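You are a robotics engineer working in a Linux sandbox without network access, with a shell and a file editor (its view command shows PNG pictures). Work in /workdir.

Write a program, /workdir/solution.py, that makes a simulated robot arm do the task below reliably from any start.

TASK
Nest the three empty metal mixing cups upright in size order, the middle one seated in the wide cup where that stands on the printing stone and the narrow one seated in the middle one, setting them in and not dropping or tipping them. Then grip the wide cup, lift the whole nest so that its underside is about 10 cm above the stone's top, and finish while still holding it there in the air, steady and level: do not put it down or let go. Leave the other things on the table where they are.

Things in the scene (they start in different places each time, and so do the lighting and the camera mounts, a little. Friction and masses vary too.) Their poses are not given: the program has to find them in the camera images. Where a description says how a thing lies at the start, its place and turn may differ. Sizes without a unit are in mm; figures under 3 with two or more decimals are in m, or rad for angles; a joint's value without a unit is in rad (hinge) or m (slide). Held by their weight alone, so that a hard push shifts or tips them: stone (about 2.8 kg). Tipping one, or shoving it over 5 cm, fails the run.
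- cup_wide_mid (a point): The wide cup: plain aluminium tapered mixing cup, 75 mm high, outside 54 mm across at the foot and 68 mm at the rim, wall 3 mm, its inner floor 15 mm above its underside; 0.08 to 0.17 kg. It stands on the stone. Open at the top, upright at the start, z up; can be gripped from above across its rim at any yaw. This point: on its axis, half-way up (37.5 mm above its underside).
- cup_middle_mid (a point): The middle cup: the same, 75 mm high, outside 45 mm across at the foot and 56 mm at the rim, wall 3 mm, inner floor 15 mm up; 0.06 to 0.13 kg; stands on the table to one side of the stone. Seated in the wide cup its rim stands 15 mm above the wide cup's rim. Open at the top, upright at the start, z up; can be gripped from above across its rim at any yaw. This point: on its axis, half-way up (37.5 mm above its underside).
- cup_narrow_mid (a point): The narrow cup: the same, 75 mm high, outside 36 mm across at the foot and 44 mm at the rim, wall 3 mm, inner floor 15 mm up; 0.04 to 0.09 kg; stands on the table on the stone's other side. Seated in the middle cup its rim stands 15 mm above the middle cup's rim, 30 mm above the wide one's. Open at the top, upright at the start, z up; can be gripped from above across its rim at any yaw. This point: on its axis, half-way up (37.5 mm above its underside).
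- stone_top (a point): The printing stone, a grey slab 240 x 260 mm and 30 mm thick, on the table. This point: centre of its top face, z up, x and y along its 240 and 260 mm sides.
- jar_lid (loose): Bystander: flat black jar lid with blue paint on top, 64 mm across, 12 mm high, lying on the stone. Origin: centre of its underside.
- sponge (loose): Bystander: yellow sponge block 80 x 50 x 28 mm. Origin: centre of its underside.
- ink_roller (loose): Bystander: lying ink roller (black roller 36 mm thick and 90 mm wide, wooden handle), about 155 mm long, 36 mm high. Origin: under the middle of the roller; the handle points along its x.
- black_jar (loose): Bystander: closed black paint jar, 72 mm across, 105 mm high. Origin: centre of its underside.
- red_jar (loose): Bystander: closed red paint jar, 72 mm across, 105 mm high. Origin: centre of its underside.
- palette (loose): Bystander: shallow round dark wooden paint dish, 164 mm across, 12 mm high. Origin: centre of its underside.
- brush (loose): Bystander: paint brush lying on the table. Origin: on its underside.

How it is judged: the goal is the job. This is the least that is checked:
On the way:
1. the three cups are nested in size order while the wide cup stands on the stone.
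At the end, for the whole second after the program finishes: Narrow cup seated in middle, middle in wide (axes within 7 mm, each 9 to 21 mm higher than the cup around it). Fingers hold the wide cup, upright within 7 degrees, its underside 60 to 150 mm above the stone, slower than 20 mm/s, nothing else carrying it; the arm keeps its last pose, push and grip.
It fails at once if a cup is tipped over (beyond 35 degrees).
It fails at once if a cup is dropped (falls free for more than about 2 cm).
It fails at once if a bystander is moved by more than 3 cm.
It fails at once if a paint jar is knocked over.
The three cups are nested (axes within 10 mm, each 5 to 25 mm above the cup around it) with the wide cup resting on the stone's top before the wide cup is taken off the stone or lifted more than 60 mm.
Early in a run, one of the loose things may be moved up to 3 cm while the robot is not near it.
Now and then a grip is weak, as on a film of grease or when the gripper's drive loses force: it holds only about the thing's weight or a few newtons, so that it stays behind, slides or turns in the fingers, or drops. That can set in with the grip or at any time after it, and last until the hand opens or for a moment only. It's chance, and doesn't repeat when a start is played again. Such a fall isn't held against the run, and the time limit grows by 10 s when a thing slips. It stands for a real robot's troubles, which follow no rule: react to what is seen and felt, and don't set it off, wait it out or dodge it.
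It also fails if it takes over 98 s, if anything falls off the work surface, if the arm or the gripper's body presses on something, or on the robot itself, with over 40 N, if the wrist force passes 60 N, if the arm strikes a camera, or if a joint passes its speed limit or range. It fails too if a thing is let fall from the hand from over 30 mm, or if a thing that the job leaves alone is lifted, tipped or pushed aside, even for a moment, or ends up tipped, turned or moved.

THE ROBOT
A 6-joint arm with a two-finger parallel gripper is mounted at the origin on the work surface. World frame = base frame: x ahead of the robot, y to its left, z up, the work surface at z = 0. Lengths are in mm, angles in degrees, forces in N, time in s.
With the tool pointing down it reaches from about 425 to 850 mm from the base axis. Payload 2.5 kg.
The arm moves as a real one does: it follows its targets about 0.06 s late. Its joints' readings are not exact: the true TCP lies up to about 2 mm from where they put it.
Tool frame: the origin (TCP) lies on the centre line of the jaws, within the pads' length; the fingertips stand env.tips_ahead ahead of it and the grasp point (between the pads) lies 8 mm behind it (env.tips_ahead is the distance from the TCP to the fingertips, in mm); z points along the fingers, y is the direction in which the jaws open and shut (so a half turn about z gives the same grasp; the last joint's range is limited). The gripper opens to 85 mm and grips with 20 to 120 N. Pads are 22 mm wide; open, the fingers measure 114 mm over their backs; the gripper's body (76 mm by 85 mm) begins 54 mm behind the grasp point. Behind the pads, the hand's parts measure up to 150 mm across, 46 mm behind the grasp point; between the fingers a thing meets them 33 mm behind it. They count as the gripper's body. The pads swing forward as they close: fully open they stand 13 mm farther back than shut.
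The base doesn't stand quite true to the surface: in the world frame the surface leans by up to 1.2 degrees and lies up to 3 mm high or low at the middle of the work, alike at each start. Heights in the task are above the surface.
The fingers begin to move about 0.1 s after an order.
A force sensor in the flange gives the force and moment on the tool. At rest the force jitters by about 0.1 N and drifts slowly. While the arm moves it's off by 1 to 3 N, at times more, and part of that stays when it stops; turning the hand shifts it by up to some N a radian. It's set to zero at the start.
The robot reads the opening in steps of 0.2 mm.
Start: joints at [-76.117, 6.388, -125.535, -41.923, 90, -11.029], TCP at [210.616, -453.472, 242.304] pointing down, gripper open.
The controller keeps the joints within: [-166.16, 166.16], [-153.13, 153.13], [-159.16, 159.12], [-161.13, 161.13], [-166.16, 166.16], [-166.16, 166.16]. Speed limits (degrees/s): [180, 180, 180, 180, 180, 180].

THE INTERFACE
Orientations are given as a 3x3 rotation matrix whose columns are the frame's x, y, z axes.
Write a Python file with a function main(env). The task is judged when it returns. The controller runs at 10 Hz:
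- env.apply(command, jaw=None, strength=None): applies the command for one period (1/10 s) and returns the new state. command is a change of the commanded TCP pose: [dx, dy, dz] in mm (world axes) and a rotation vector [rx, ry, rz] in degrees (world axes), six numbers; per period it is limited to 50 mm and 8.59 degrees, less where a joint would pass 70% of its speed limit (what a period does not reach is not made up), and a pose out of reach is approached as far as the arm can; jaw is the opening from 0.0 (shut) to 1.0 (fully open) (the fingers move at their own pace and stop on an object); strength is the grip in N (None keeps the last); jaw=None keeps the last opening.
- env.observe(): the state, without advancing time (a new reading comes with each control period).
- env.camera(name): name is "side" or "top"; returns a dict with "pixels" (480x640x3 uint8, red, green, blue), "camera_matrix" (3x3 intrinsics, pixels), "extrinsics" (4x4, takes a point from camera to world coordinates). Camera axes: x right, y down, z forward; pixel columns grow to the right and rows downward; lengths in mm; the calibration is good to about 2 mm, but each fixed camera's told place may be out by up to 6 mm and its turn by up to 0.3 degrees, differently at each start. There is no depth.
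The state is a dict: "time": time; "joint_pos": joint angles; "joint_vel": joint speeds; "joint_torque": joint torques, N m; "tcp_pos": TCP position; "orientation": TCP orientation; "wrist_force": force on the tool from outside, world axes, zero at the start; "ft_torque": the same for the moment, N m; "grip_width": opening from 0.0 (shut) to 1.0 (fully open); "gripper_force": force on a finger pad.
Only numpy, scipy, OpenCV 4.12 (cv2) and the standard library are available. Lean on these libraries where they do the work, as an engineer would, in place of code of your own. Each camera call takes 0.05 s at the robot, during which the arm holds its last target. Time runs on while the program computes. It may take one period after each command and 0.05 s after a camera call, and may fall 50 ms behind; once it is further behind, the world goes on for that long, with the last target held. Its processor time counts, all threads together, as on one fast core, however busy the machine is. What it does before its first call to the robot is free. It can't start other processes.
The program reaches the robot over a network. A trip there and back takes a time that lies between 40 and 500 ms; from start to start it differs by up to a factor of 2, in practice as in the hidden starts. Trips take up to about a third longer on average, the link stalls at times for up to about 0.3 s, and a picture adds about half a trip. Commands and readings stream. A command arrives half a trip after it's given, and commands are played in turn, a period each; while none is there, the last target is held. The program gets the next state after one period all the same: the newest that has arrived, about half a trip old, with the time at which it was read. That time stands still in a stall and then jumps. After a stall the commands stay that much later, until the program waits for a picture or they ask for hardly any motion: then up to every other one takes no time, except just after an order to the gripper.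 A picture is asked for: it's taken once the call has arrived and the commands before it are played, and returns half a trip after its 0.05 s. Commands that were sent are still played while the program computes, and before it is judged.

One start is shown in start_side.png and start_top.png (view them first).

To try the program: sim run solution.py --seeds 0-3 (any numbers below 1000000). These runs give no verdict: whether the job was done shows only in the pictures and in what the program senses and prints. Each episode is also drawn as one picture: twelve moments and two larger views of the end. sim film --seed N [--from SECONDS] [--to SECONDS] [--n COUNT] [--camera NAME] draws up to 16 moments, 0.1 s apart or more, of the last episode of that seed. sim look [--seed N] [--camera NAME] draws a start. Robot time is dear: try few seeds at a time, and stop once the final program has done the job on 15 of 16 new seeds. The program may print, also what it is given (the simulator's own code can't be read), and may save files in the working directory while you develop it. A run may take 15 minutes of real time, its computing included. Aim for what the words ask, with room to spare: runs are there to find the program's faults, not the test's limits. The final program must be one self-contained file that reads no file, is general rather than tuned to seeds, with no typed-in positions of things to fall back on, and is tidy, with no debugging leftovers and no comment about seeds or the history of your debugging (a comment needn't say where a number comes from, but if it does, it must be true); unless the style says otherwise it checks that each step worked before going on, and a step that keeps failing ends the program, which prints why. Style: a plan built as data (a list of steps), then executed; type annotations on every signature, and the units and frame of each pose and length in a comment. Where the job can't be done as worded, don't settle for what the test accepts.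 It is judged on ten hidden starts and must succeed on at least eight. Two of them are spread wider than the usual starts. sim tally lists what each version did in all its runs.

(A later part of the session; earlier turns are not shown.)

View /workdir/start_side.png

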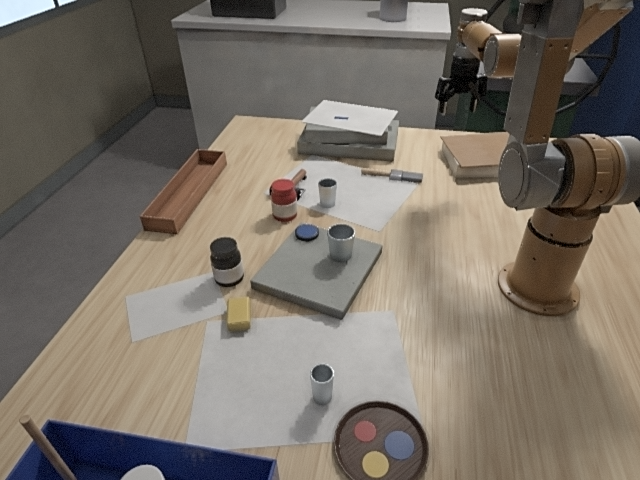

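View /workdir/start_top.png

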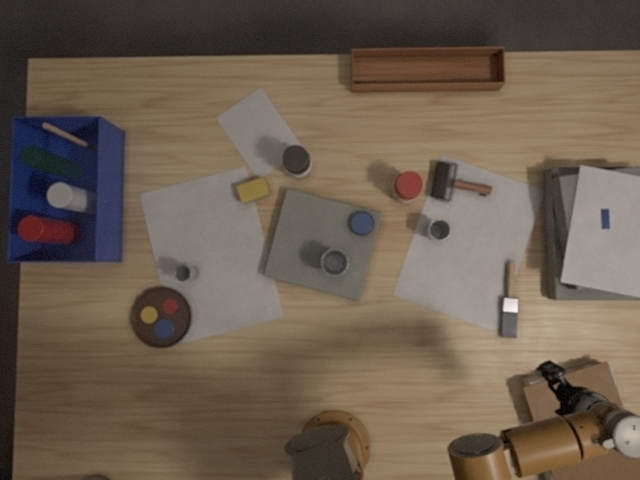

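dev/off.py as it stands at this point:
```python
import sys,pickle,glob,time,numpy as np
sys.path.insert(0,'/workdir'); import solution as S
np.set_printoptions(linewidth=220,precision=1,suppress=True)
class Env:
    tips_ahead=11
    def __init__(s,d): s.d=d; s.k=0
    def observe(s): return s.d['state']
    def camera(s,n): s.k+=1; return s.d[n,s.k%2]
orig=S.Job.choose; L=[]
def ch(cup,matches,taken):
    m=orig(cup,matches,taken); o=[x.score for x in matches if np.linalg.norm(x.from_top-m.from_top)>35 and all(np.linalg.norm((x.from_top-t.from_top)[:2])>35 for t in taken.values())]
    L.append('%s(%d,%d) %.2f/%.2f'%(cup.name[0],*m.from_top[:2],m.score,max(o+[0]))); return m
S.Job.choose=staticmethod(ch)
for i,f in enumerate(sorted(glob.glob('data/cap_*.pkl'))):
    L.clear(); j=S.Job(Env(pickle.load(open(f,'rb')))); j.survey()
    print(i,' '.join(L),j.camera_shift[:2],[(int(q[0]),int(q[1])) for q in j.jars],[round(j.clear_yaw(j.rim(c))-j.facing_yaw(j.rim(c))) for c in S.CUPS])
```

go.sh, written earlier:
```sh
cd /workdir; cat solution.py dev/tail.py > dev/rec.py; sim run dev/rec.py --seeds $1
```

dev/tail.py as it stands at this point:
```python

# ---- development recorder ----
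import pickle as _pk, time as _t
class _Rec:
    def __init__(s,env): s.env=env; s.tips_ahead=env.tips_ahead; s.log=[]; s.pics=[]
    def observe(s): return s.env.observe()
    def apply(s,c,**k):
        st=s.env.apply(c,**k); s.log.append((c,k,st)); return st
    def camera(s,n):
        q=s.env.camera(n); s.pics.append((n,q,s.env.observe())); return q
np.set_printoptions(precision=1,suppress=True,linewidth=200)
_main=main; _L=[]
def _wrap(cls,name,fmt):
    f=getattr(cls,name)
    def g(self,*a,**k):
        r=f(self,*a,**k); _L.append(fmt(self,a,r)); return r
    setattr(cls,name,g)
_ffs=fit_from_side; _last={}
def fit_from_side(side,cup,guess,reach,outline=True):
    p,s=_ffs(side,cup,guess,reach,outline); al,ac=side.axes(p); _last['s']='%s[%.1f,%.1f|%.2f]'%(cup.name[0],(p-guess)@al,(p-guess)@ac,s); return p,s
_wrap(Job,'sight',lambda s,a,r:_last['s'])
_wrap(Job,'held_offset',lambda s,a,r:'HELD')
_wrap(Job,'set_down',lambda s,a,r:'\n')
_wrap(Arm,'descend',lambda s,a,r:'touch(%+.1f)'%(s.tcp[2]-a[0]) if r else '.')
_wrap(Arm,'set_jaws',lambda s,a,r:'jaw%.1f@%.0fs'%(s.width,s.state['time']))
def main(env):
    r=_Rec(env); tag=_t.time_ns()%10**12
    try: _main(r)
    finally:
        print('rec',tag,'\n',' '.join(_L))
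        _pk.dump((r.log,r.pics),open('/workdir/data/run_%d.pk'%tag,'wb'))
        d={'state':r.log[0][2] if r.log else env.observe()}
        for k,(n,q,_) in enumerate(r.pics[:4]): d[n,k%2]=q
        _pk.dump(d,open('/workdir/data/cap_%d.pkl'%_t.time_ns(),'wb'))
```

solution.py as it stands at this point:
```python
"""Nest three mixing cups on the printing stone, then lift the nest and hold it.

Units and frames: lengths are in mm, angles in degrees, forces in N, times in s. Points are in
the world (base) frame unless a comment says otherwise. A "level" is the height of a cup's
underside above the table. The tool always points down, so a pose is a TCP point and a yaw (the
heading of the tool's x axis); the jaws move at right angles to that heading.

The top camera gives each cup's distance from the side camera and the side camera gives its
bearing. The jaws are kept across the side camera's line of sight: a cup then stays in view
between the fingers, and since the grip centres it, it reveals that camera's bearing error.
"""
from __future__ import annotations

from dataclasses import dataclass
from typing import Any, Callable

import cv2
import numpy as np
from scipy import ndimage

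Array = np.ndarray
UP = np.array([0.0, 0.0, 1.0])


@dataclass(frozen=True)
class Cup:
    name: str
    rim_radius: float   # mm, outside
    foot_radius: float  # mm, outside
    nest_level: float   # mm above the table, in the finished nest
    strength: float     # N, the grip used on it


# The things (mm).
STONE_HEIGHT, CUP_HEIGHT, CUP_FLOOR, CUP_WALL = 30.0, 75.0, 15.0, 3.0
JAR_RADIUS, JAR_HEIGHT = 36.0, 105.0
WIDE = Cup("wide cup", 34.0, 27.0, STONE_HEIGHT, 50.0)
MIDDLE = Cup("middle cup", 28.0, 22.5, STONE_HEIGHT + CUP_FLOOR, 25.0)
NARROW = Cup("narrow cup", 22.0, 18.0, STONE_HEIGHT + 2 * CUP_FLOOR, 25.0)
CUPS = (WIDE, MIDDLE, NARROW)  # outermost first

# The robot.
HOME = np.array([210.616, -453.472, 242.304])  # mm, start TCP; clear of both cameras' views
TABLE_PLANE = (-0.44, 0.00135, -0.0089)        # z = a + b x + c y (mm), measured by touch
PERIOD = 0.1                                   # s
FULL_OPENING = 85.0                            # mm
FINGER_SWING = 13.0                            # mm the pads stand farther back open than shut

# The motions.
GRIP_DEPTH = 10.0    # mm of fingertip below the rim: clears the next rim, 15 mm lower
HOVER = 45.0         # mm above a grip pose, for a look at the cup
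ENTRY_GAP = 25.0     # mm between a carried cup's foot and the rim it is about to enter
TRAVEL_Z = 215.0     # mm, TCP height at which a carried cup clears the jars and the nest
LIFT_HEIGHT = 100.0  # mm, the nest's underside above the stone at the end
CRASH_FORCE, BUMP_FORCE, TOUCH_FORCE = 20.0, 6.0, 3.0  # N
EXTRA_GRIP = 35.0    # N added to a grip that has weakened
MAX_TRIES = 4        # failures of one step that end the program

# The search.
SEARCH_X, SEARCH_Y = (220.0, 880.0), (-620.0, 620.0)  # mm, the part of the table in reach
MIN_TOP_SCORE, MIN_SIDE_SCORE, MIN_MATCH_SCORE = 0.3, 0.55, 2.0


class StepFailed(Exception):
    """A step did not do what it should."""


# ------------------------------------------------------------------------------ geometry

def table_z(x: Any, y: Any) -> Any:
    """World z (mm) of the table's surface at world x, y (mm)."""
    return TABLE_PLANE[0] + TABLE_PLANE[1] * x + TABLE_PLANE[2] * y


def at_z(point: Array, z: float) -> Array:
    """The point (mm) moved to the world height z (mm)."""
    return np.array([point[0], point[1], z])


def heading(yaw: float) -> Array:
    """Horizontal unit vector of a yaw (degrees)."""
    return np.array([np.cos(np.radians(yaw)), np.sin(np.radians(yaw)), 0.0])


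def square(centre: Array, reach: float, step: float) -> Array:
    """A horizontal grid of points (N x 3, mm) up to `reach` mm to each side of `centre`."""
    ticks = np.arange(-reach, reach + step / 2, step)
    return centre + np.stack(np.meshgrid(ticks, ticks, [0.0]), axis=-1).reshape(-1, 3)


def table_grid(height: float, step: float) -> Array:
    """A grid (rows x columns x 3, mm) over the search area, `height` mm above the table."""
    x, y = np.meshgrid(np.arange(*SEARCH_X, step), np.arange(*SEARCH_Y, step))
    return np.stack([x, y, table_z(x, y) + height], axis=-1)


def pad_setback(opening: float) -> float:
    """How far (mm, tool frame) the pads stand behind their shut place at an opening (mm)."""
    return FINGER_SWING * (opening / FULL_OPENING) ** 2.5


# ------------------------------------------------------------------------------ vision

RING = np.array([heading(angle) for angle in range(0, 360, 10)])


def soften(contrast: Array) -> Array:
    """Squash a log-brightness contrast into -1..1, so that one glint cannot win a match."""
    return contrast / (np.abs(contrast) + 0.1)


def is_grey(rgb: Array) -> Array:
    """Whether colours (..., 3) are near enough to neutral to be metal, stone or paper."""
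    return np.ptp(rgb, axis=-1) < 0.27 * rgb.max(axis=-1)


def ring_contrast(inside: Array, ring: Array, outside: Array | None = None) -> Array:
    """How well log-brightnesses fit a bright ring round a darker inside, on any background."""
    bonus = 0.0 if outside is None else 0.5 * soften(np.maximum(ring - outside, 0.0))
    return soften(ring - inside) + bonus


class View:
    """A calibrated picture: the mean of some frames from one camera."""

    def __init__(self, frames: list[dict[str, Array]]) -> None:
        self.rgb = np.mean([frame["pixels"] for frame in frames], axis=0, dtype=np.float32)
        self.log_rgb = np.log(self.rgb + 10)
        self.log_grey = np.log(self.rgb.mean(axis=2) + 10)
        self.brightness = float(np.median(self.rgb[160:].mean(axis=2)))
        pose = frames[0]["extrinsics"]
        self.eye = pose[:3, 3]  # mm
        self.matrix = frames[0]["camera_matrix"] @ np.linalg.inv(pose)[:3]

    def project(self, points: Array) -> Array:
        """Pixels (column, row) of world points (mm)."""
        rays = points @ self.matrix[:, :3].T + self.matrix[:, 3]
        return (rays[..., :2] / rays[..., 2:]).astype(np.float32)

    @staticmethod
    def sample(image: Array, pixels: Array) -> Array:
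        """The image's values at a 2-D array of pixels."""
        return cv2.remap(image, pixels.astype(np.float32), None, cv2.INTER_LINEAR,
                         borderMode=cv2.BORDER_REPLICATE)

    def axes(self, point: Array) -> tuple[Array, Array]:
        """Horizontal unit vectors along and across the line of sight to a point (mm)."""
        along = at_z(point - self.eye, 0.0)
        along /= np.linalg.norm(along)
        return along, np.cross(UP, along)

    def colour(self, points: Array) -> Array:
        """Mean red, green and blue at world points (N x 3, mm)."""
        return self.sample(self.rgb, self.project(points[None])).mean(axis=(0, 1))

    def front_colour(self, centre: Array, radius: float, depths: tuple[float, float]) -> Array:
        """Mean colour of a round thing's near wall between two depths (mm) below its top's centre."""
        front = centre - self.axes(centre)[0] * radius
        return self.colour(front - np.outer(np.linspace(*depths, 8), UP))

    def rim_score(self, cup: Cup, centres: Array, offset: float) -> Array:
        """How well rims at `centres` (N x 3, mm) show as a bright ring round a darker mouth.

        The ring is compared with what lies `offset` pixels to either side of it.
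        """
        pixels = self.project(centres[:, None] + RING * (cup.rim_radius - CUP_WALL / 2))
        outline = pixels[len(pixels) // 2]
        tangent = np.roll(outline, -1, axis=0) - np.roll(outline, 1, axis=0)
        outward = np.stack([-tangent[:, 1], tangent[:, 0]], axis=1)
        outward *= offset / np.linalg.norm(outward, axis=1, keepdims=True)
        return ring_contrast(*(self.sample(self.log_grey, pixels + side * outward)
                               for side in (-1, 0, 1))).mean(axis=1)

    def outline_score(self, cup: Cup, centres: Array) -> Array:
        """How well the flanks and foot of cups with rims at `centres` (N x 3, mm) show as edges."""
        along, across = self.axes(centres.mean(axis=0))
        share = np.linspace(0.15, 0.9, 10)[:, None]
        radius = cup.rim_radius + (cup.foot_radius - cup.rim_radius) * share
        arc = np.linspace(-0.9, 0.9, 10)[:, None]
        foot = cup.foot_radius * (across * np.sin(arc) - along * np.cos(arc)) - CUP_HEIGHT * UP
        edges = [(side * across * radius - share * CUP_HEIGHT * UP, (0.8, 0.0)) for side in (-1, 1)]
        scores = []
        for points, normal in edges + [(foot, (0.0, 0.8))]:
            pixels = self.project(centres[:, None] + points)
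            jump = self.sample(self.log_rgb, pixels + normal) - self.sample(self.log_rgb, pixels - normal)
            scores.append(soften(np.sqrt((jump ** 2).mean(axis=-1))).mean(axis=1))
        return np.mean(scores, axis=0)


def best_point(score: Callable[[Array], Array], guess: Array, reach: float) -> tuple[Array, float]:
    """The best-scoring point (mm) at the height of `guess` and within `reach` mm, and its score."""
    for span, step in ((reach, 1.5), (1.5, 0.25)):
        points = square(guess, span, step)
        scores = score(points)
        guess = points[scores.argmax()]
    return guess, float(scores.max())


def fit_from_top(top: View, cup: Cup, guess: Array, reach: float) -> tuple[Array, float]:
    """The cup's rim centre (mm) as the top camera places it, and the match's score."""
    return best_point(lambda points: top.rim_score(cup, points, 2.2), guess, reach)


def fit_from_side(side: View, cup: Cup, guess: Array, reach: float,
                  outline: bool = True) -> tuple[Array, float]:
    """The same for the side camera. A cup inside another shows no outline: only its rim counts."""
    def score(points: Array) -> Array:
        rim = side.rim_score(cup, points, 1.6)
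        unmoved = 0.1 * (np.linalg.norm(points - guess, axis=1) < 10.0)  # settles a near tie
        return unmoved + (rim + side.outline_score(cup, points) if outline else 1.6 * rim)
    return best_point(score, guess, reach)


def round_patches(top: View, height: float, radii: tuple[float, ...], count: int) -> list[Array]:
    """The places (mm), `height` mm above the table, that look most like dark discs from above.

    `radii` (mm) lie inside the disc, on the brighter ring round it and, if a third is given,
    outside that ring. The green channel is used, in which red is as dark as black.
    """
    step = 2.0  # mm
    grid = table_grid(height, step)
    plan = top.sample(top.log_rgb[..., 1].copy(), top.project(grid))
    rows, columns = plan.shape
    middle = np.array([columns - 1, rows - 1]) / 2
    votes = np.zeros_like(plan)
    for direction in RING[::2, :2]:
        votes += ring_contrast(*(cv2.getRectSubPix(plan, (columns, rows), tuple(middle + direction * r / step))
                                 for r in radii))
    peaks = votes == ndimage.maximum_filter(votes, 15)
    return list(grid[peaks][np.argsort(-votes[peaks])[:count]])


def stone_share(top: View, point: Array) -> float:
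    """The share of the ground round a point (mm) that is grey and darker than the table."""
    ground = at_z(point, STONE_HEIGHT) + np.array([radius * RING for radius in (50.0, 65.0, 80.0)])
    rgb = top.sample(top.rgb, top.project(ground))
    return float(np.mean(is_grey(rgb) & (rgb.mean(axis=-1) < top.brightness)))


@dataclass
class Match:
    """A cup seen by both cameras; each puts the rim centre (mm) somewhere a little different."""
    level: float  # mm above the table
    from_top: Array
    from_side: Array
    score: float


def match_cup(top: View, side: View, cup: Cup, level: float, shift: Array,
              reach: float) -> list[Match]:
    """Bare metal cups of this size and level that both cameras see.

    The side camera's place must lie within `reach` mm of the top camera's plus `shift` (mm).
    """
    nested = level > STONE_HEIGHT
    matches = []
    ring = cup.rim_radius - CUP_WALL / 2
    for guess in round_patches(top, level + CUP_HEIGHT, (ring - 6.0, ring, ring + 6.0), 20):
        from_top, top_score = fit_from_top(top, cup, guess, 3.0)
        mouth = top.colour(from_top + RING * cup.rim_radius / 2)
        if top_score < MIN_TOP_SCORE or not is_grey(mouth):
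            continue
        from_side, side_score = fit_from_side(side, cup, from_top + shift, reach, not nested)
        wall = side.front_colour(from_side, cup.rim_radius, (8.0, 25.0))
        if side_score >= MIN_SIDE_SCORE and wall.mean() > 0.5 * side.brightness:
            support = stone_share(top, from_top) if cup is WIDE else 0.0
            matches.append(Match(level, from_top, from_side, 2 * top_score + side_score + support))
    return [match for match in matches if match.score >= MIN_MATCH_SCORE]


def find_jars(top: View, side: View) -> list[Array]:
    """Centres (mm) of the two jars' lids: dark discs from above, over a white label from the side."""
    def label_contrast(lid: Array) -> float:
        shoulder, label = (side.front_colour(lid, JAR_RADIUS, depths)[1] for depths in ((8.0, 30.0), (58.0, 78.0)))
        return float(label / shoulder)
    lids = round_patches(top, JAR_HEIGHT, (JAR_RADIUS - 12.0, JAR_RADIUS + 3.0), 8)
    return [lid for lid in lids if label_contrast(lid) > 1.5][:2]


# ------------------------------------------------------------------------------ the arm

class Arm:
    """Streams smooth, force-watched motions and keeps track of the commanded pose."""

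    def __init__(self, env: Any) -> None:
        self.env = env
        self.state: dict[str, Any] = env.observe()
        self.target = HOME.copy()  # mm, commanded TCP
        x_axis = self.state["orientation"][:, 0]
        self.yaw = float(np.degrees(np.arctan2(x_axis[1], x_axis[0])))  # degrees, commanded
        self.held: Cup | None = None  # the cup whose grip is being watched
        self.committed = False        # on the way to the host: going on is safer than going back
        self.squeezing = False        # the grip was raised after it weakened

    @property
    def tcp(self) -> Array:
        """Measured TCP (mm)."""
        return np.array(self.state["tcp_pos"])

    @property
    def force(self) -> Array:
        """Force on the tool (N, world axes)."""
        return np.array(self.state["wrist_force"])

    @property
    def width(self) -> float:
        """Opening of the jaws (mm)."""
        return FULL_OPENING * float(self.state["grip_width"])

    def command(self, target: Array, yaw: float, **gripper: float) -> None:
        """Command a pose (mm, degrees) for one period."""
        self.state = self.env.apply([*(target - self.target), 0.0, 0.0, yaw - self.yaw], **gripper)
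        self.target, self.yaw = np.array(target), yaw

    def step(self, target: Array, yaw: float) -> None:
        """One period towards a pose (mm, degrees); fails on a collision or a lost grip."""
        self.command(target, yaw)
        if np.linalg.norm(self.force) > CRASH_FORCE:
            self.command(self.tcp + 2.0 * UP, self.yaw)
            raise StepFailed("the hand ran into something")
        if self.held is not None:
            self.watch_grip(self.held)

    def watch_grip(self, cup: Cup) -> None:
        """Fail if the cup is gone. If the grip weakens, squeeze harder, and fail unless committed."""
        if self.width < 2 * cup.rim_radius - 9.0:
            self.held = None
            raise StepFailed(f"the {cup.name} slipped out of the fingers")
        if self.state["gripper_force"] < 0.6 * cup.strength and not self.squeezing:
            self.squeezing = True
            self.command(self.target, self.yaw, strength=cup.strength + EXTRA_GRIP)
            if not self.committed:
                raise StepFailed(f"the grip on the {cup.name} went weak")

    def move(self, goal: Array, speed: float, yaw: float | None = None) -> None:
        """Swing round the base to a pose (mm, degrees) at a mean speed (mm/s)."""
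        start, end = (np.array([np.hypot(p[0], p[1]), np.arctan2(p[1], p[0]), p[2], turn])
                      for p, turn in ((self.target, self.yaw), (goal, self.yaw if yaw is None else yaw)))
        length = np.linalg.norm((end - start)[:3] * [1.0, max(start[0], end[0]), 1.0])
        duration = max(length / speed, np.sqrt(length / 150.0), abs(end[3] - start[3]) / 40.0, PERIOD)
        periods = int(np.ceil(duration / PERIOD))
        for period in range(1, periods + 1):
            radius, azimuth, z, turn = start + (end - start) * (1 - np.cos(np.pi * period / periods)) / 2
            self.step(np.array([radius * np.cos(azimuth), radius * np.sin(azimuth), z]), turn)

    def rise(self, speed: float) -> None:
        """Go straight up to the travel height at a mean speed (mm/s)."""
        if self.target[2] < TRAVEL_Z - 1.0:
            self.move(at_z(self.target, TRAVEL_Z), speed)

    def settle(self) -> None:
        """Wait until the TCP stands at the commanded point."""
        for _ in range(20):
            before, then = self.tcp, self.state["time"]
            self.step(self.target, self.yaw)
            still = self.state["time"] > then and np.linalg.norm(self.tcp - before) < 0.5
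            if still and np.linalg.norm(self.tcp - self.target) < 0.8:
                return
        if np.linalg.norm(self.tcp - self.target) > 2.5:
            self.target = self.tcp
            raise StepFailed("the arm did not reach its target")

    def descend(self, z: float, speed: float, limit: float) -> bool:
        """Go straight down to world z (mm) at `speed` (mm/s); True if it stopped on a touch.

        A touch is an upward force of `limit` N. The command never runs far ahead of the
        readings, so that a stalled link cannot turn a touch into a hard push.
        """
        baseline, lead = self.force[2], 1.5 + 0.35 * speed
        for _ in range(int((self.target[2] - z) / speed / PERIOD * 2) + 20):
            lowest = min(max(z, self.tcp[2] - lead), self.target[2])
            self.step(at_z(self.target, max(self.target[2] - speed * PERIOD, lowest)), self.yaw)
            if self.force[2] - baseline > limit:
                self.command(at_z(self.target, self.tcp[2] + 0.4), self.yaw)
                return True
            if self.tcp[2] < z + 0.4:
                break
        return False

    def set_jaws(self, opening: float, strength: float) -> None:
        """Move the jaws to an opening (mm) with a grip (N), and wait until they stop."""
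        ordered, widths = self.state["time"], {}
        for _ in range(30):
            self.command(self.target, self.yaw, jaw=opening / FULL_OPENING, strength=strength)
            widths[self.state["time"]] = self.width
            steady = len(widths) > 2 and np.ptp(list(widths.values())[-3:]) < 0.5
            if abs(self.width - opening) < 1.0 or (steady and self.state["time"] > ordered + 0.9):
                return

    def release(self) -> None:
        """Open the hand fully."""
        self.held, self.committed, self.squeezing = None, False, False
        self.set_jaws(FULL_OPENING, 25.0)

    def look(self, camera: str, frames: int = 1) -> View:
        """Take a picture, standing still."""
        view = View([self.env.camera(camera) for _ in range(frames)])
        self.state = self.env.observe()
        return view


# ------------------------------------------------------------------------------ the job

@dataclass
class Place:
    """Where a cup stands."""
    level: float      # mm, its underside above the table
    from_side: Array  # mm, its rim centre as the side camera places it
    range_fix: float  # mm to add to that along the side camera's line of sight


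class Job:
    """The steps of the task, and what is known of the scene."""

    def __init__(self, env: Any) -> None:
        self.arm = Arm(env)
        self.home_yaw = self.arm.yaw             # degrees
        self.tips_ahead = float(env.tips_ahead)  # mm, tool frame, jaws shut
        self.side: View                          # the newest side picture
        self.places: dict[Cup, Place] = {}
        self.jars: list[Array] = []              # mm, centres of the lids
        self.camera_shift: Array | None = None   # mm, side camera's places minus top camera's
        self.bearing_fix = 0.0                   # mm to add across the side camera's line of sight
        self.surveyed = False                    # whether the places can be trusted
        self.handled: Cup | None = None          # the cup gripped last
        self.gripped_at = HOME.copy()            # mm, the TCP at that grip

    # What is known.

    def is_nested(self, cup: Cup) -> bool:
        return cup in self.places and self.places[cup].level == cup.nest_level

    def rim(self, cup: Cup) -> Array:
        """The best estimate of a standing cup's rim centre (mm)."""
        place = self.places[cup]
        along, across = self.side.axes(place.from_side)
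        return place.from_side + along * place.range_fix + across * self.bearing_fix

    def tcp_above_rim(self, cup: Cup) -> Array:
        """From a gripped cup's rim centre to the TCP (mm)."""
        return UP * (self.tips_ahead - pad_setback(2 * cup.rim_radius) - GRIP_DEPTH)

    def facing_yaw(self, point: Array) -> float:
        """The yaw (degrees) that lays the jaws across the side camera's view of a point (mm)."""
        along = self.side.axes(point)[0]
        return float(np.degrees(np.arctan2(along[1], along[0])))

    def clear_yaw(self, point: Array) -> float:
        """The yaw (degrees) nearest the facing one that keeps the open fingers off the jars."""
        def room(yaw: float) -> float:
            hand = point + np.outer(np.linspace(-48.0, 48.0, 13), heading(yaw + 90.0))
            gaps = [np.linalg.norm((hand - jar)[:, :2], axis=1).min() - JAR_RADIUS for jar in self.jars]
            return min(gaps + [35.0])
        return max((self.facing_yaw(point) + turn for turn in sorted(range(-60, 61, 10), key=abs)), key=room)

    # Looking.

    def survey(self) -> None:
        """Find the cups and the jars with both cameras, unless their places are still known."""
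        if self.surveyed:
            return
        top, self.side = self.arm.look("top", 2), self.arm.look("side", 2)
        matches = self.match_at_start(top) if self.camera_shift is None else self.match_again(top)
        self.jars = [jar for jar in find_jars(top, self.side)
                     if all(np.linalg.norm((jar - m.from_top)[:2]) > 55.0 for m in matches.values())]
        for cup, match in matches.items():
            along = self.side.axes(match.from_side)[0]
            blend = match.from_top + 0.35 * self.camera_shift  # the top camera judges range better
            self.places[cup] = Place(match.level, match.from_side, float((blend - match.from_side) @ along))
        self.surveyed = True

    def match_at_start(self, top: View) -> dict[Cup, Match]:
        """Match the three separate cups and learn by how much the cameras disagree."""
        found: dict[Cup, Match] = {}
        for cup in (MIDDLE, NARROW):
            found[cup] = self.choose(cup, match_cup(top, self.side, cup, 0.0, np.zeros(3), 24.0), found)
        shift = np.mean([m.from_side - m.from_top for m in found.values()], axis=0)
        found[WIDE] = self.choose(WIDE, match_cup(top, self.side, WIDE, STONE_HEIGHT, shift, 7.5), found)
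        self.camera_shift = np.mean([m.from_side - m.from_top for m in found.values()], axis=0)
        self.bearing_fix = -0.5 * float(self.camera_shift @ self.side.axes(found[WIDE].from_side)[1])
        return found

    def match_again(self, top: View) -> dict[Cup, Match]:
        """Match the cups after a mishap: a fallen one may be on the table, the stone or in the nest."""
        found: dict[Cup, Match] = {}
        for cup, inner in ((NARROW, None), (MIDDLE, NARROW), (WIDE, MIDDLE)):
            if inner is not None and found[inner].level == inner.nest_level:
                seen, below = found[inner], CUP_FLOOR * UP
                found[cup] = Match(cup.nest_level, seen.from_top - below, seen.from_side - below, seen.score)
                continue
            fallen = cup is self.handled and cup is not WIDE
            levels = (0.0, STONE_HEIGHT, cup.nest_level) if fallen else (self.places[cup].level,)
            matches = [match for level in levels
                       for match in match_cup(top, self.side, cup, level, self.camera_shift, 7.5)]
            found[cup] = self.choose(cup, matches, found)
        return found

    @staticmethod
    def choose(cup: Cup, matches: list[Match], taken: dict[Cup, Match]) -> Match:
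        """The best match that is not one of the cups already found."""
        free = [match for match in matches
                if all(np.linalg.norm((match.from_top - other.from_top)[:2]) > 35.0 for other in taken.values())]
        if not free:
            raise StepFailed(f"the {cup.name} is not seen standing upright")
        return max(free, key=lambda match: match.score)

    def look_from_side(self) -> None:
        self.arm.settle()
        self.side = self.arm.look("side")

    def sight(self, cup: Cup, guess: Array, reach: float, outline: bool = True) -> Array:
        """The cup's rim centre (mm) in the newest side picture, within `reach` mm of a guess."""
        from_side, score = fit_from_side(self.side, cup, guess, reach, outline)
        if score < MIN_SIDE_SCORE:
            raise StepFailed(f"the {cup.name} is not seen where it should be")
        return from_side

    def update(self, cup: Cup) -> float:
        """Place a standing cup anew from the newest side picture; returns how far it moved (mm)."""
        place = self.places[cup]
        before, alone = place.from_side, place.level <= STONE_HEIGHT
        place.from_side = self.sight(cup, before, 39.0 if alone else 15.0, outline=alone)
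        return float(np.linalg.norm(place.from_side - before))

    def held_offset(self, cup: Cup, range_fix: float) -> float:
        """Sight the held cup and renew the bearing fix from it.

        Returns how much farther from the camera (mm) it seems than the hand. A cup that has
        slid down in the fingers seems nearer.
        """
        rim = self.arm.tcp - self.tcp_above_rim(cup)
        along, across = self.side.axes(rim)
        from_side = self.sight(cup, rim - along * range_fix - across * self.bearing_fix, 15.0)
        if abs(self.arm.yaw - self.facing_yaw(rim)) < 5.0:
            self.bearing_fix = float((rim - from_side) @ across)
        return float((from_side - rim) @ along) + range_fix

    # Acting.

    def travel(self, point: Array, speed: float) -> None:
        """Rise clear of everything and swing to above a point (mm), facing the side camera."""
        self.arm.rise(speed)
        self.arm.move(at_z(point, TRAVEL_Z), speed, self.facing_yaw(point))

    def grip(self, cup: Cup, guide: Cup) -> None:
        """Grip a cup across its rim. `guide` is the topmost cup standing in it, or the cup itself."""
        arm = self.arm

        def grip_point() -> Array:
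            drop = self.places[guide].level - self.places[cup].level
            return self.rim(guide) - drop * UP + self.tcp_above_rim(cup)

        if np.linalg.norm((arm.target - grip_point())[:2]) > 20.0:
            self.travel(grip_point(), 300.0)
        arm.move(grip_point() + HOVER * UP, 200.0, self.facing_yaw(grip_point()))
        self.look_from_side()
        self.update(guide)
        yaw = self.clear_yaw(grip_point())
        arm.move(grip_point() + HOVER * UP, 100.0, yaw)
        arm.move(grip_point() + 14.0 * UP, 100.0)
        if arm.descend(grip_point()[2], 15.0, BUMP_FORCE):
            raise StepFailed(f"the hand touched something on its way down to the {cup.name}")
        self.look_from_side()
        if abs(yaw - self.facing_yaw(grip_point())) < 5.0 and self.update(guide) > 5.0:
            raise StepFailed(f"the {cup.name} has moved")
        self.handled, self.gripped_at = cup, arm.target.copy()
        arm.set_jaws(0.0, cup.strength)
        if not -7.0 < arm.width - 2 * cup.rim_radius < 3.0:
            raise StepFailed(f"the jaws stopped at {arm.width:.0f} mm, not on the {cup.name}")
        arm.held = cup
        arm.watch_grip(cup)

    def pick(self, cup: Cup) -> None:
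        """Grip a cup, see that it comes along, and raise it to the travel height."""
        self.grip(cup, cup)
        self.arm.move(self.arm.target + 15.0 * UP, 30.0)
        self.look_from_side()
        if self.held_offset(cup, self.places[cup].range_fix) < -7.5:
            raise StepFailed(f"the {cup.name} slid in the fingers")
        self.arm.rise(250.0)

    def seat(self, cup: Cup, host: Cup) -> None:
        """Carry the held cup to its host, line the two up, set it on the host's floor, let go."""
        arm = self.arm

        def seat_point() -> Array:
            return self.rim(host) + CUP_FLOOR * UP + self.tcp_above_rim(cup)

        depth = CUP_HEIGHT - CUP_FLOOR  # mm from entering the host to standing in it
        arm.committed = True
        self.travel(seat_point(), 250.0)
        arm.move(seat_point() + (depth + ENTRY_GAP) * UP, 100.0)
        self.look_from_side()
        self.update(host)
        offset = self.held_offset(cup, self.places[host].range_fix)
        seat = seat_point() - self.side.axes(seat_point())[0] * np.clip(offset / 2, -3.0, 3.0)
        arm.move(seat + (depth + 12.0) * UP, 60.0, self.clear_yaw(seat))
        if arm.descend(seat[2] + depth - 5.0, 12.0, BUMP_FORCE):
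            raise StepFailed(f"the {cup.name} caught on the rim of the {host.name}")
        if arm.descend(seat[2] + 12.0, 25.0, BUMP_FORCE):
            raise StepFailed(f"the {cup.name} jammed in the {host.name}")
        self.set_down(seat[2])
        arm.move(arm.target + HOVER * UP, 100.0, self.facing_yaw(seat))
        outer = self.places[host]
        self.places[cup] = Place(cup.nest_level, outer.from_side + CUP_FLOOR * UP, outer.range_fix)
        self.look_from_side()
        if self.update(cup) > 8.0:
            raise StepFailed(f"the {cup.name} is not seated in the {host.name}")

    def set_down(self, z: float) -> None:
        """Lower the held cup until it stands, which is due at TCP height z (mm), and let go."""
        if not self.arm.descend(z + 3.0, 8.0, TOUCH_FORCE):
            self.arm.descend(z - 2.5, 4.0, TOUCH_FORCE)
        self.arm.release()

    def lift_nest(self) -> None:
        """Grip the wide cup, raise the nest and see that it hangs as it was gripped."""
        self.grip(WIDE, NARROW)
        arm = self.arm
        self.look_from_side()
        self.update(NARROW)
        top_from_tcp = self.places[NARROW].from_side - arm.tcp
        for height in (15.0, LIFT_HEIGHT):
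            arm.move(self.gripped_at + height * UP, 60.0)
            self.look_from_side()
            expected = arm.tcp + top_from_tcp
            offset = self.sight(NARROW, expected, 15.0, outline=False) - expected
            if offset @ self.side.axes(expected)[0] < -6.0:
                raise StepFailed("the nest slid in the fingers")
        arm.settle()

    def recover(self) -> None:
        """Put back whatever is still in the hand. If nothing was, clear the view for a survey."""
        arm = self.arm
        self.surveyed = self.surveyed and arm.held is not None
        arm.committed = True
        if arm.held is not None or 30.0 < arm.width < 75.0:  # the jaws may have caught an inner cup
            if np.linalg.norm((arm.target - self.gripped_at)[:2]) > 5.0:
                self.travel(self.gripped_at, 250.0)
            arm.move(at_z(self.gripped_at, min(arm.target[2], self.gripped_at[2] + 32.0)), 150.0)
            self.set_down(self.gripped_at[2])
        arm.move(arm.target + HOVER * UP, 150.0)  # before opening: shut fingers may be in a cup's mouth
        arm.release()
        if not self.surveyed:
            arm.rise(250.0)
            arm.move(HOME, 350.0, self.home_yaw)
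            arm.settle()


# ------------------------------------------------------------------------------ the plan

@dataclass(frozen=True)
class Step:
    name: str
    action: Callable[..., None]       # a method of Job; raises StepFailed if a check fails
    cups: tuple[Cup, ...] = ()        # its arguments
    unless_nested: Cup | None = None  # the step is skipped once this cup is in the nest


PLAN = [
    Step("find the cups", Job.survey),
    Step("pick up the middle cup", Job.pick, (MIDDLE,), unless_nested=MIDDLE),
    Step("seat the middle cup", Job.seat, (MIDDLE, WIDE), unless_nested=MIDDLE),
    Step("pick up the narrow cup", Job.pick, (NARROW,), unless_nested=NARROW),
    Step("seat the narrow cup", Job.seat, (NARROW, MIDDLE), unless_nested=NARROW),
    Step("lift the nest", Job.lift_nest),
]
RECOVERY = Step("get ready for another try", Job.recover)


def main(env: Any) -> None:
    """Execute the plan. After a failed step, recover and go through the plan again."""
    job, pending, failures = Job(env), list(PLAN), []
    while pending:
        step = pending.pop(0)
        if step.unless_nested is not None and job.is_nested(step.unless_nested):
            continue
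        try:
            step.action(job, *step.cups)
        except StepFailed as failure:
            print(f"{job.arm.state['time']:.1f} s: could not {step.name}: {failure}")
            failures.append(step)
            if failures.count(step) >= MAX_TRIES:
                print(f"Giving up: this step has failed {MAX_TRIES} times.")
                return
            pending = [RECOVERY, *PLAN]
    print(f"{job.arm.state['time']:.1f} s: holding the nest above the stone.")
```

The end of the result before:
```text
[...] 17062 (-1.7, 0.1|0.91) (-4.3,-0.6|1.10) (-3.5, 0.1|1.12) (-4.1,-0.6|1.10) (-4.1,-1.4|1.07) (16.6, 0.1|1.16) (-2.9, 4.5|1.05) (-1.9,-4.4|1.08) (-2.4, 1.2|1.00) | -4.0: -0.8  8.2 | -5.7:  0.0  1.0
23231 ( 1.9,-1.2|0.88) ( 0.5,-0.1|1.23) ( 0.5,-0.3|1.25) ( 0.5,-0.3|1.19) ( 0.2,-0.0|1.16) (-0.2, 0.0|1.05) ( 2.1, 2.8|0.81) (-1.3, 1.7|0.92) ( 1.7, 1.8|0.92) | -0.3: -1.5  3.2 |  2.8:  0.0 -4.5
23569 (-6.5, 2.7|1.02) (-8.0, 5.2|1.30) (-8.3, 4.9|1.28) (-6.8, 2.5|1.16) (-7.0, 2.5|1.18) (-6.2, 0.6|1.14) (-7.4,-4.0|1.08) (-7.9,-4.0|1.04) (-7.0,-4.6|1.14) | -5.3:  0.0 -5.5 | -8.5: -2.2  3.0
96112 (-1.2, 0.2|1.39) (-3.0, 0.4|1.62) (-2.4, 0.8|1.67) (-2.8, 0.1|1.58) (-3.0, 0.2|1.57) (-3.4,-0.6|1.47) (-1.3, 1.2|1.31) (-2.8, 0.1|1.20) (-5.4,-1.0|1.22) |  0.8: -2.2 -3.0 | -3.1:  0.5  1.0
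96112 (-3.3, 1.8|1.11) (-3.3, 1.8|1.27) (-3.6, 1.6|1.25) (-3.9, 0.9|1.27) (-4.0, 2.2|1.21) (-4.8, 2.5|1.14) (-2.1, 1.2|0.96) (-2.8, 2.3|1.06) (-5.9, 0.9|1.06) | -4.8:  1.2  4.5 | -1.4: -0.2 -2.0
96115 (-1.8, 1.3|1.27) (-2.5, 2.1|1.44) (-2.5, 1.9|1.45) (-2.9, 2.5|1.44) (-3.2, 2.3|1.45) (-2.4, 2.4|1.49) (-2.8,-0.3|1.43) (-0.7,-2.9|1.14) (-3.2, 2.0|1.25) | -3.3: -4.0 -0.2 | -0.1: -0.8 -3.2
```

```bash
cd /workdir; cp solution.py dev/v2_solution.py; python3 - <<'E'
s=open('solution.py').read()
def rep(a,b,n=1):
    global s
    assert a in s,a
    s=s.replace(a,b,n)
def cut(a,b,new):
    global s
    i=s.index(a); j=s.index(b,i); s=s[:i]+new+s[j:]
cut("The top camera gives each",'"""\nfrom __future__','''The top camera gives each cup's distance from the side camera, and the side camera its bearing.
The jaws are kept across the side camera's line of sight. The cup then stays in view between the
fingers, and the hand's mirror symmetry shows that camera's bearing error. The error in distance
is much the same for all cups, so it cancels between picking one up and setting it in another.
''')
cut("    def rim_score(","    def outline_score",'''    def rim_contrast(self, cup: Cup, centres: Array, offset: float) -> Array:
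        """How well rims at `centres` (N x 3, mm) show as a bright ring, at each point of RING.

        The ring is compared with what lies `offset` pixels to either side of it.
        """
        pixels = self.project(centres[:, None] + RING * (cup.rim_radius - CUP_WALL / 2))
        outline = pixels[len(pixels) // 2]
        tangent = np.roll(outline, -1, axis=0) - np.roll(outline, 1, axis=0)
        outward = np.stack([-tangent[:, 1], tangent[:, 0]], axis=1)
        outward *= offset / np.linalg.norm(outward, axis=1, keepdims=True)
        return ring_contrast(*(self.sample(self.log_grey, pixels + side * outward) for side in (-1, 0, 1)))

''')
rep("lambda points: top.rim_score(cup, points, 2.2)","lambda points: top.rim_contrast(cup, points, 2.2).mean(axis=1)")
cut("def fit_from_side(","def round_patches",'''class Stance(Enum):
    """How a cup stands, which decides what the side camera sees of it."""
    ALONE = "its rim and its outline"
    FILLED = "the near half of its rim and its outline"
    INSIDE = "its rim only"


def side_score(side: View, cup: Cup, stance: Stance, centres: Array) -> Array:
    """How well cups with rims at `centres` (N x 3, mm) match the side picture."""
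    rim = side.rim_contrast(cup, centres, 1.6)
    if stance is Stance.INSIDE:
        return 1.6 * rim.mean(axis=1)
    if stance is Stance.FILLED:
        rim = rim[:, RING @ side.axes(centres[0])[0] < 0.1]
    return rim.mean(axis=1) + side.outline_score(cup, centres)


def fit_from_side(side: View, cup: Cup, stance: Stance, guess: Array, reach: float) -> tuple[Array, float]:
    """The cup's rim centre (mm) as the side camera places it, and the match's score."""
    def score(points: Array) -> Array:
        unmoved = np.linalg.norm(points - guess, axis=1) < 10.0  # settles a near tie
        return side_score(side, cup, stance, points) + 0.1 * unmoved
    return best_point(score, guess, reach)


def hand_offset(side: View, tcp: Array) -> float | None:
    """How far (mm, across the line of sight) the hand's mirror axis shows from the TCP (mm).

    The jaws must lie across the line of sight. None if the hand shows no clear symmetry.
    """
    step = 0.5  # mm
    across = np.arange(-104.0, 104.1, step)[None, :, None] * side.axes(tcp)[1]
    above = np.arange(10.0, 80.0, 2.0)[:, None, None] * UP
    strip = side.sample(side.log_grey, side.project(tcp + across + above))
    edges = soften((strip[:, 6:] - strip[:, :-6]) / 3)
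    shifts, linkage = np.arange(-40, 41), np.arange(30, 160)  # in steps
    axes = edges.shape[1] // 2 + shifts[:, None]
    left, right = edges[:, axes + linkage], edges[:, axes - linkage]
    symmetry = -2 * (left * right).sum(axis=(0, 2)) / (left ** 2 + right ** 2).sum(axis=(0, 2))
    return step * float(shifts[symmetry.argmax()]) if symmetry.max() > 0.3 else None


''')
rep("from dataclasses import dataclass\n","from dataclasses import dataclass\nfrom enum import Enum\n")
rep("    nested = level > STONE_HEIGHT\n","    stance = Stance.INSIDE if level > STONE_HEIGHT else Stance.ALONE\n")
rep("from_side, side_score = fit_from_side(side, cup, from_top + shift, reach, not nested)","from_side, score = fit_from_side(side, cup, stance, from_top + shift, reach)")
rep("if side_score >= MIN_SIDE_SCORE","if score >= MIN_SIDE_SCORE")
rep("2 * top_score + side_score + support","2 * top_score + score + support")
rep('        self.bearing_fix = -0.5 * float(self.camera_shift @ self.side.axes(found[WIDE].from_side)[1])\n','')
cut("    def look_from_side","    # Acting.",'''    def look_from_side(self) -> None:
        """Take a side picture at rest and, if the hand faces the camera, renew the bearing fix."""
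        self.arm.settle()
        self.side = self.arm.look("side")
        offset = hand_offset(self.side, self.arm.tcp) if self.is_facing() else None
        if offset is not None:
            self.bearing_fix = -offset

    def sight(self, cup: Cup, stance: Stance, guess: Array, reach: float) -> Array:
        """The cup's rim centre (mm) in the newest side picture, within `reach` mm of a guess."""
        from_side, score = fit_from_side(self.side, cup, stance, guess, reach)
        if score < MIN_SIDE_SCORE:
            raise StepFailed(f"the {cup.name} is not seen where it should be")
        return from_side

    def update(self, cup: Cup) -> float:
        """Place a standing cup anew from the newest side picture; returns how far it moved (mm)."""
        place, stance = self.places[cup], self.stance(cup)
        before = place.from_side
        place.from_side = self.sight(cup, stance, before, 39.0 if stance is Stance.ALONE else 7.5)
        return float(np.linalg.norm(place.from_side - before))

    def slide(self, cup: Cup, about: float = 0.0, reach: float = 9.0) -> float:
        """How far (mm) the held cup has slid down in the fingers, within `reach` mm of `about`."""
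        self.look_from_side()
        rim = self.arm.tcp - self.tcp_above_rim(cup)
        along, across = self.side.axes(rim)
        expected = rim - along * self.places[cup].range_fix - across * self.bearing_fix
        slides = about + np.arange(-reach, reach, 0.2)
        scores = side_score(self.side, cup, self.stance(cup), expected - np.outer(slides, UP))
        return float(slides[scores.argmax()])

''')
rep("    def rim(self, cup: Cup)",'''    def stance(self, cup: Cup) -> Stance:
        if self.places[cup].level > STONE_HEIGHT:
            return Stance.INSIDE
        return Stance.FILLED if cup is WIDE and self.is_nested(MIDDLE) else Stance.ALONE

    def rim(self, cup: Cup)''')
rep("    def clear_yaw(",'''    def is_facing(self) -> bool:
        return abs(self.arm.yaw - self.facing_yaw(self.arm.target)) < 5.0

    def clear_yaw(''')
cut("    def grip(self","    def set_down(",'''    def grip(self, cup: Cup) -> None:
        """Grip a standing cup across its rim, looking at it again on the way down."""
        arm = self.arm

        def grip_point() -> Array:
            return self.rim(cup) + self.tcp_above_rim(cup)

        if np.linalg.norm((arm.target - grip_point())[:2]) > 20.0:
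            self.travel(grip_point(), 300.0)
        arm.move(grip_point() + HOVER * UP, 200.0, self.facing_yaw(grip_point()))
        self.look_from_side()
        self.update(cup)
        arm.move(grip_point() + HOVER * UP, 100.0, self.clear_yaw(grip_point()))
        arm.move(grip_point() + 14.0 * UP, 100.0)
        if arm.descend(grip_point()[2], 15.0, BUMP_FORCE):
            raise StepFailed(f"the hand touched something on its way down to the {cup.name}")
        if self.stance(cup) is Stance.ALONE and self.is_facing():
            self.look_from_side()
            if self.update(cup) > 6.0:
                raise StepFailed(f"the {cup.name} has moved")
        self.handled, self.gripped_at = cup, arm.target.copy()
        arm.set_jaws(0.0, cup.strength)
        if not -7.0 < arm.width - 2 * cup.rim_radius < 3.0:
            raise StepFailed(f"the jaws stopped at {arm.width:.0f} mm, not on the {cup.name}")
        arm.held = cup
        arm.watch_grip(cup)

    def pick(self, cup: Cup) -> None:
        """Grip a cup, raise it a little and see that it comes along."""
        self.grip(cup)
        self.arm.move(self.gripped_at + 15.0 * UP, 30.0)
        if self.slide(cup) > MAX_SLIDE and self.is_facing():
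            raise StepFailed(f"the {cup.name} slid in the fingers")

    def seat(self, cup: Cup, host: Cup) -> None:
        """Carry the held cup to its host, line the two up, set it on the host's floor, let go."""
        arm = self.arm

        def seat_point() -> Array:
            return self.rim(host) + CUP_FLOOR * UP + self.tcp_above_rim(cup)

        depth = CUP_HEIGHT - CUP_FLOOR  # mm from entering the host to standing in it
        arm.rise(200.0)
        arm.committed = True
        self.travel(seat_point(), 200.0)
        arm.move(seat_point() + (depth + ENTRY_GAP) * UP, 100.0)
        self.look_from_side()
        if self.stance(host) is Stance.ALONE:  # a nested host stands where the hand put it
            self.update(host)
        seat = seat_point()
        arm.move(seat + (depth + 12.0) * UP, 60.0)
        if arm.descend(seat[2] + depth - 5.0, 12.0, BUMP_FORCE):
            raise StepFailed(f"the {cup.name} caught on the rim of the {host.name}")
        if arm.descend(seat[2] + 12.0, 25.0, BUMP_FORCE):
            raise StepFailed(f"the {cup.name} jammed in the {host.name}")
        self.set_down(seat[2])
        arm.move(arm.target + HOVER * UP, 100.0)
        expected = self.places[host].from_side + CUP_FLOOR * UP
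        self.places[cup] = Place(cup.nest_level, expected, self.places[host].range_fix)
        self.look_from_side()
        if np.linalg.norm(self.sight(cup, Stance.INSIDE, expected, 18.0) - expected) > 9.0:
            raise StepFailed(f"the {cup.name} is not seated in the {host.name}")

''')
cut("    def lift_nest","    def recover",'''    def hold_up(self, cup: Cup) -> None:
        """Raise the held cup to the final height and see that it hangs there steadily."""
        arm = self.arm
        arm.move(self.gripped_at + LIFT_HEIGHT * UP, 60.0)
        slide = self.slide(cup)
        for _ in range(4):
            arm.step(arm.target, arm.yaw)
        creep = self.slide(cup, slide, 3.0) - slide
        time_for_another_try = arm.state["time"] < TIME_LIMIT - 18.0
        if (slide > MAX_SLIDE or creep > 1.5) and self.is_facing() and time_for_another_try:
            raise StepFailed(f"the {cup.name} slid in the fingers")
        arm.settle()

''')
rep('''    Step("lift the nest", Job.lift_nest),''','''    Step("pick up the nest", Job.pick, (WIDE,)),
    Step("hold the nest up", Job.hold_up, (WIDE,)),''')
rep("CRASH_FORCE, BUMP","MAX_SLIDE = 4.5      # mm a cup may slide down in the fingers before it is gripped anew\nCRASH_FORCE, BUMP")
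rep("MAX_TRIES = 4 ","TIME_LIMIT = 98.0    # s\nMAX_TRIES = 4 ")
rep('''        """Wait until the TCP stands at the commanded point."""''','''        """Wait until the TCP stands at the commanded point."""''')
rep('''            if np.linalg.norm((arm.target - self.gripped_at)[:2]) > 5.0:
                self.travel(self.gripped_at, 250.0)
''','''            if np.linalg.norm((arm.target - self.gripped_at)[:2]) > 5.0:
                self.travel(self.gripped_at, 200.0)
                arm.move(arm.target, 200.0, self.clear_yaw(self.gripped_at))
''')
open('solution.py','w').write(s)
t=open('dev/tail.py').read()
t=t.replace("def fit_from_side(side,cup,guess,reach,outline=True)","def fit_from_side(side,cup,stance,guess,reach)").replace("_ffs(side,cup,guess,reach,outline)","_ffs(side,cup,stance,guess,reach)")
t=t.replace("_wrap(Job,'held_offset',lambda s,a,r:'HELD')","_wrap(Job,'slide',lambda s,a,r:'SLIDE%.1f'%r)\n_wrap(Job,'look_from_side',lambda s,a,r:'b%.1f'%s.bearing_fix)")
open('dev/tail.py','w').write(t)
E
python3 dev/off.py | tail -9| cut -c1-150;  sh dev/go.sh 30-37
```

```text
19 m(509,367) 3.22/2.09 n(558,-280) 3.32/2.20 w(490,50) 4.52/0.00 [-0.7  3.1] [(710, -14), (748, 92)] [0, 0, 0]
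20 m(432,209) 3.21/2.24 n(482,-212) 3.40/0.00 w(515,-32) 4.39/2.13 [-0.6  6. ] [(668, 158), (750, -58)] [0, 0, 0]
21 m(471,-194) 3.21/2.16 n(537,248) 3.42/2.04 w(537,43) 3.97/2.21 [-0.   4.5] [(722, 196), (768, 18)] [0, 0, 0]
22 m(354,-386) 3.00/0.00 n(354,293) 3.34/0.00 w(433,62) 4.13/2.62 [0.2 5.8] [(786, -80), (706, 66)] [0, 0, 0]
23 m(512,404) 3.11/2.04 n(561,-291) 3.23/2.22 w(502,47) 2.90/2.02 [-1.5  0.6] [(726, -100), (706, 184)] [0, 0, 0]
24 m(399,298) 3.26/2.13 n(486,-207) 3.15/2.52 w(454,166) 4.47/2.18 [-2.7 -2.5] [(698, -36), (716, -196)] [0, 0, 0]
25 m(586,343) 3.03/2.11 n(400,-186) 3.18/2.06 w(482,-40) 4.23/2.79 [-3.2 10.8] [(720, 46), (728, -92)] [0, 0, 0]
26 m(556,233) 2.67/2.19 n(453,-359) 2.98/0.00 w(438,-11) 4.05/2.29 [12.5 -1.1] [(716, 130), (686, -152)] [0, 0, 0]
27 m(532,-206) 3.27/0.00 n(490,231) 3.39/0.00 w(492,20) 4.33/2.67 [-5.2 14.5] [(750, 106), (750, -34)] [0, 0, 0]
seed 30: ran (47.19 s, 0.26 s of it while the program computed)
  peaks (forces smoothed over 0.04 s; joint_speed as a share of its limit): {'wrist_N': 7.87, 'joint_speed': 0.32}
  printed:
    45.8 s: holding the nest above the stone.
    rec 472371401305 
     b-3.5 m[0.0,0.0|1.77] . b-4.0 m[0.0,0.0|1.78] jaw54.5@7s b-3.5 SLIDE-0.6 b-3.5 w[-2.8,-0.0|1.68] . . . touch(+2.5) jaw85.0@18s 
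     b-3.0 m[2.7,-1.2|2.07] b-3.0 n[-23.7,-15.7|1.89] . b-2.5 n[0.0,0.0|1.97] jaw42.0@26s b-3.0 SLIDE-0.0 b-3.0 . . . touch(+2.8) jaw84.3@37s 
     b-3.0 n[0.3,0.2|2.09] b-3.0 w[1.5,0.4|1.77] . jaw63.8@42s b-3.0 SLIDE1.2 b-3.0 SLIDE0.4 b-3.0 SLIDE0.6
seed 31: ran (58.18 s, 0.23 s of it while the program computed)
  peaks (forces smoothed over 0.04 s; joint_speed as a share of its limit): {'wrist_N': 8.94, 'joint_speed': 0.25}
  printed:
    47.5 s: could not pick up the nest: the grip on the wide cup went weak
    56.8 s: holding the nest above the stone.
    rec 472387242354 
     b5.0 m[-0.1,0.6|1.40] . b5.5 m[-0.1,-0.2|1.27] jaw53.3@9s b5.0 SLIDE-0.0 b4.0 w[-3.1,2.1|0.95] . . . touch(+2.8) jaw84.8@21s 
     b4.5 m[-2.4,-1.0|1.38] b3.0 n[-13.3,12.1|1.51] . b3.5 n[0.6,0.4|1.62] jaw41.7@29s b3.0 SLIDE0.4 b4.0 . . . touch(+2.8) jaw85.0@42s 
     b4.0 n[-1.7,0.2|1.57] b4.5 w[-1.2,0.1|1.38] . jaw65.5@47s . . jaw84.8@49s 
     jaw85.0@49s b4.0 w[-0.5,0.0|1.41] . jaw63.6@53s b4.5 SLIDE0.6 b4.0 SLIDE2.6 b4.0 SLIDE2.4
seed 32: ran (53.29 s, 0.29 s of it while the program computed)
  peaks (forces smoothed over 0.04 s; joint_speed as a share of its limit): {'wrist_N': 11.73, 'joint_speed': 0.25}
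  printed:
    51.9 s: holding the nest above the stone.
    rec 472613716141 
     b-3.0 m[23.5,-14.8|0.84] . b-2.5 m[0.0,0.0|0.94] jaw52.9@10s b-2.5 SLIDE3.6 b-2.5 w[0.5,-0.3|1.03] . . . touch(+2.5) jaw85.0@22s 
     b-2.0 m[-0.8,-0.7|1.45] b-3.0 n[-0.3,-0.5|1.40] . b-2.5 n[-0.4,0.6|1.39] jaw40.9@31s b-3.0 SLIDE-1.4 b-2.5 . . . touch(+2.0) jaw85.0@43s 
     b-2.0 n[1.9,-0.9|1.53] b-2.5 w[0.0,0.2|1.52] . jaw64.2@48s b-2.0 SLIDE0.8 b-2.5 SLIDE1.4 b-2.5 SLIDE1.2
seed 33: ran (50.08 s, 0.23 s of it while the program computed)
  peaks (forces smoothed over 0.04 s; joint_speed as a share of its limit): {'wrist_N': 8.58, 'joint_speed': 0.36}
  printed:
    48.6 s: holding the nest above the stone.
    rec 472432948832 
     b2.5 m[-12.6,8.6|1.46] . b2.5 m[0.0,0.0|1.32] jaw54.1@9s b3.0 SLIDE-3.0 b3.0 w[-0.2,0.5|1.34] . . . touch(+2.9) jaw85.0@20s 
     b3.0 m[-0.8,-0.4|1.67] b3.0 n[-0.5,0.1|1.37] . b3.0 n[1.5,0.0|1.36] jaw42.0@28s b3.0 SLIDE1.6 b3.0 . . . touch(+2.7) jaw84.8@40s 
     b3.0 n[-0.6,-0.7|1.59] b3.0 w[-0.3,-0.2|1.62] . jaw63.8@45s b3.0 SLIDE1.0 b3.0 SLIDE1.6 b3.0 SLIDE1.8
seed 34: ran (60.36 s, 0.23 s of it while the program computed)
  peaks (forces smoothed over 0.04 s; joint_speed as a share of its limit): {'wrist_N': 13.56, 'joint_speed': 0.28}
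  printed:
    29.0 s: could not seat the narrow cup: the grip on the narrow cup went weak
    59.0 s: holding the nest above the stone.
    rec 531402461317 
     b3.5 m[-16.3,-8.2|1.70] . b3.5 m[0.0,0.0|1.78] jaw54.5@9s b3.5 SLIDE0.2 b4.0 w[-2.0,-0.3|1.30] . . . touch(+3.1) jaw85.0@20s 
     b4.5 m[1.2,-0.8|1.82] b5.5 n[0.2,-0.5|1.57] . b5.5 n[-2.3,-0.1|1.56] jaw41.7@28s b5.5 SLIDE-0.4 . . jaw84.8@33s 
     jaw85.0@34s b5.5 n[2.3,0.6|1.58] . b5.5 n[-1.8,-0.1|1.56] jaw41.5@38s b6.0 SLIDE0.6 b4.5 . . . touch(+2.6) jaw84.7@50s 
     b4.5 n[2.0,0.3|1.93] b4.5 w[0.2,-0.5|1.43] . jaw65.4@55s b5.0 SLIDE1.0 b4.5 SLIDE0.6 b4.5 SLIDE1.2
seed 35: ran (50.03 s, 0.23 s of it while the program computed)
  peaks (forces smoothed over 0.04 s; joint_speed as a share of its limit): {'wrist_N': 11.51, 'joint_speed': 0.36}
  printed:
    48.6 s: holding the nest above the stone.
    rec 534305065054 
     b2.0 m[0.6,0.0|1.35] . b2.5 m[-0.9,-0.1|1.17] jaw54.5@9s b2.5 SLIDE2.4 b2.5 w[-0.4,1.0|1.15] . . . touch(+3.0) jaw84.7@21s 
     b3.0 m[1.5,2.9|1.10] b3.0 n[-20.5,-17.2|1.41] . b3.5 n[-0.2,1.0|1.48] jaw42.2@29s b3.0 SLIDE-0.8 b2.5 . . . touch(+2.9) jaw85.0@40s 
     b3.0 n[0.5,-0.3|1.43] b3.0 w[-1.0,-0.2|1.04] . jaw65.0@45s b3.0 SLIDE2.4 b3.0 SLIDE3.6 b3.0 SLIDE2.4
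seed 36: ran (50.13 s, 0.28 s of it while the program computed)
  peaks (forces smoothed over 0.04 s; joint_speed as a share of its limit): {'wrist_N': 10.1, 'joint_speed': 0.26}
  printed:
    48.8 s: holding the nest above the stone.
    rec 538403706200 
     b1.0 m[-0.7,0.4|1.54] . b1.0 m[0.7,-0.1|1.53] jaw53.1@7s b1.0 SLIDE-1.8 b1.5 w[-1.7,0.2|1.29] . . . touch(+2.7) jaw84.8@19s 
     b1.5 m[2.3,-0.0|1.55] b2.0 n[-24.4,-5.9|1.58] . b2.5 n[0.0,0.0|1.73] jaw42.2@27s b2.0 SLIDE1.0 b1.5 . . . touch(+2.8) jaw85.0@40s 
     b1.5 n[-0.3,-0.2|1.63] b1.5 w[-0.3,-0.7|1.53] . jaw65.2@45s b2.0 SLIDE2.4 b1.5 SLIDE1.8 b1.5 SLIDE1.6
seed 37: ran (46.39 s, 0.33 s of it while the program computed)
  peaks (forces smoothed over 0.04 s; joint_speed as a share of its limit): {'wrist_N': 10.75, 'joint_speed': 0.29}
  printed:
    45.0 s: holding the nest above the stone.
    rec 547076077743 
     b-4.0 m[-2.0,0.0|1.25] . b-4.0 m[-1.8,-0.0|1.19] jaw54.3@7s b-4.0 SLIDE2.4 b-2.5 w[-1.0,0.3|0.91] . . . touch(+2.8) jaw85.0@19s 
     b-2.5 m[1.9,-1.2|1.38] b-2.0 n[9.0,-13.0|1.43] . b-2.0 n[0.0,0.2|1.53] jaw42.0@26s b-2.0 SLIDE1.0 b-2.5 . . . touch(+2.6) jaw84.7@37s 
     b-2.5 n[-1.1,-0.7|1.47] b-2.5 w[-0.2,0.5|1.35] . jaw64.6@42s b-2.5 SLIDE1.4 b-2.5 SLIDE1.6 b-2.5 SLIDE1.6
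seed 30 drawn, picture: /workdir/pics/film_39_30.png
seed 31 drawn, picture: /workdir/pics/film_39_31.png
seed 32 drawn, picture: /workdir/pics/film_39_32.png
seed 33 drawn, picture: /workdir/pics/film_39_33.png
seed 34 drawn, picture: /workdir/pics/film_39_34.png
seed 35 drawn, picture: /workdir/pics/film_39_35.png
seed 36 drawn, picture: /workdir/pics/film_39_36.png
seed 37 drawn, picture: /workdir/pics/film_39_37.png
8 run
```

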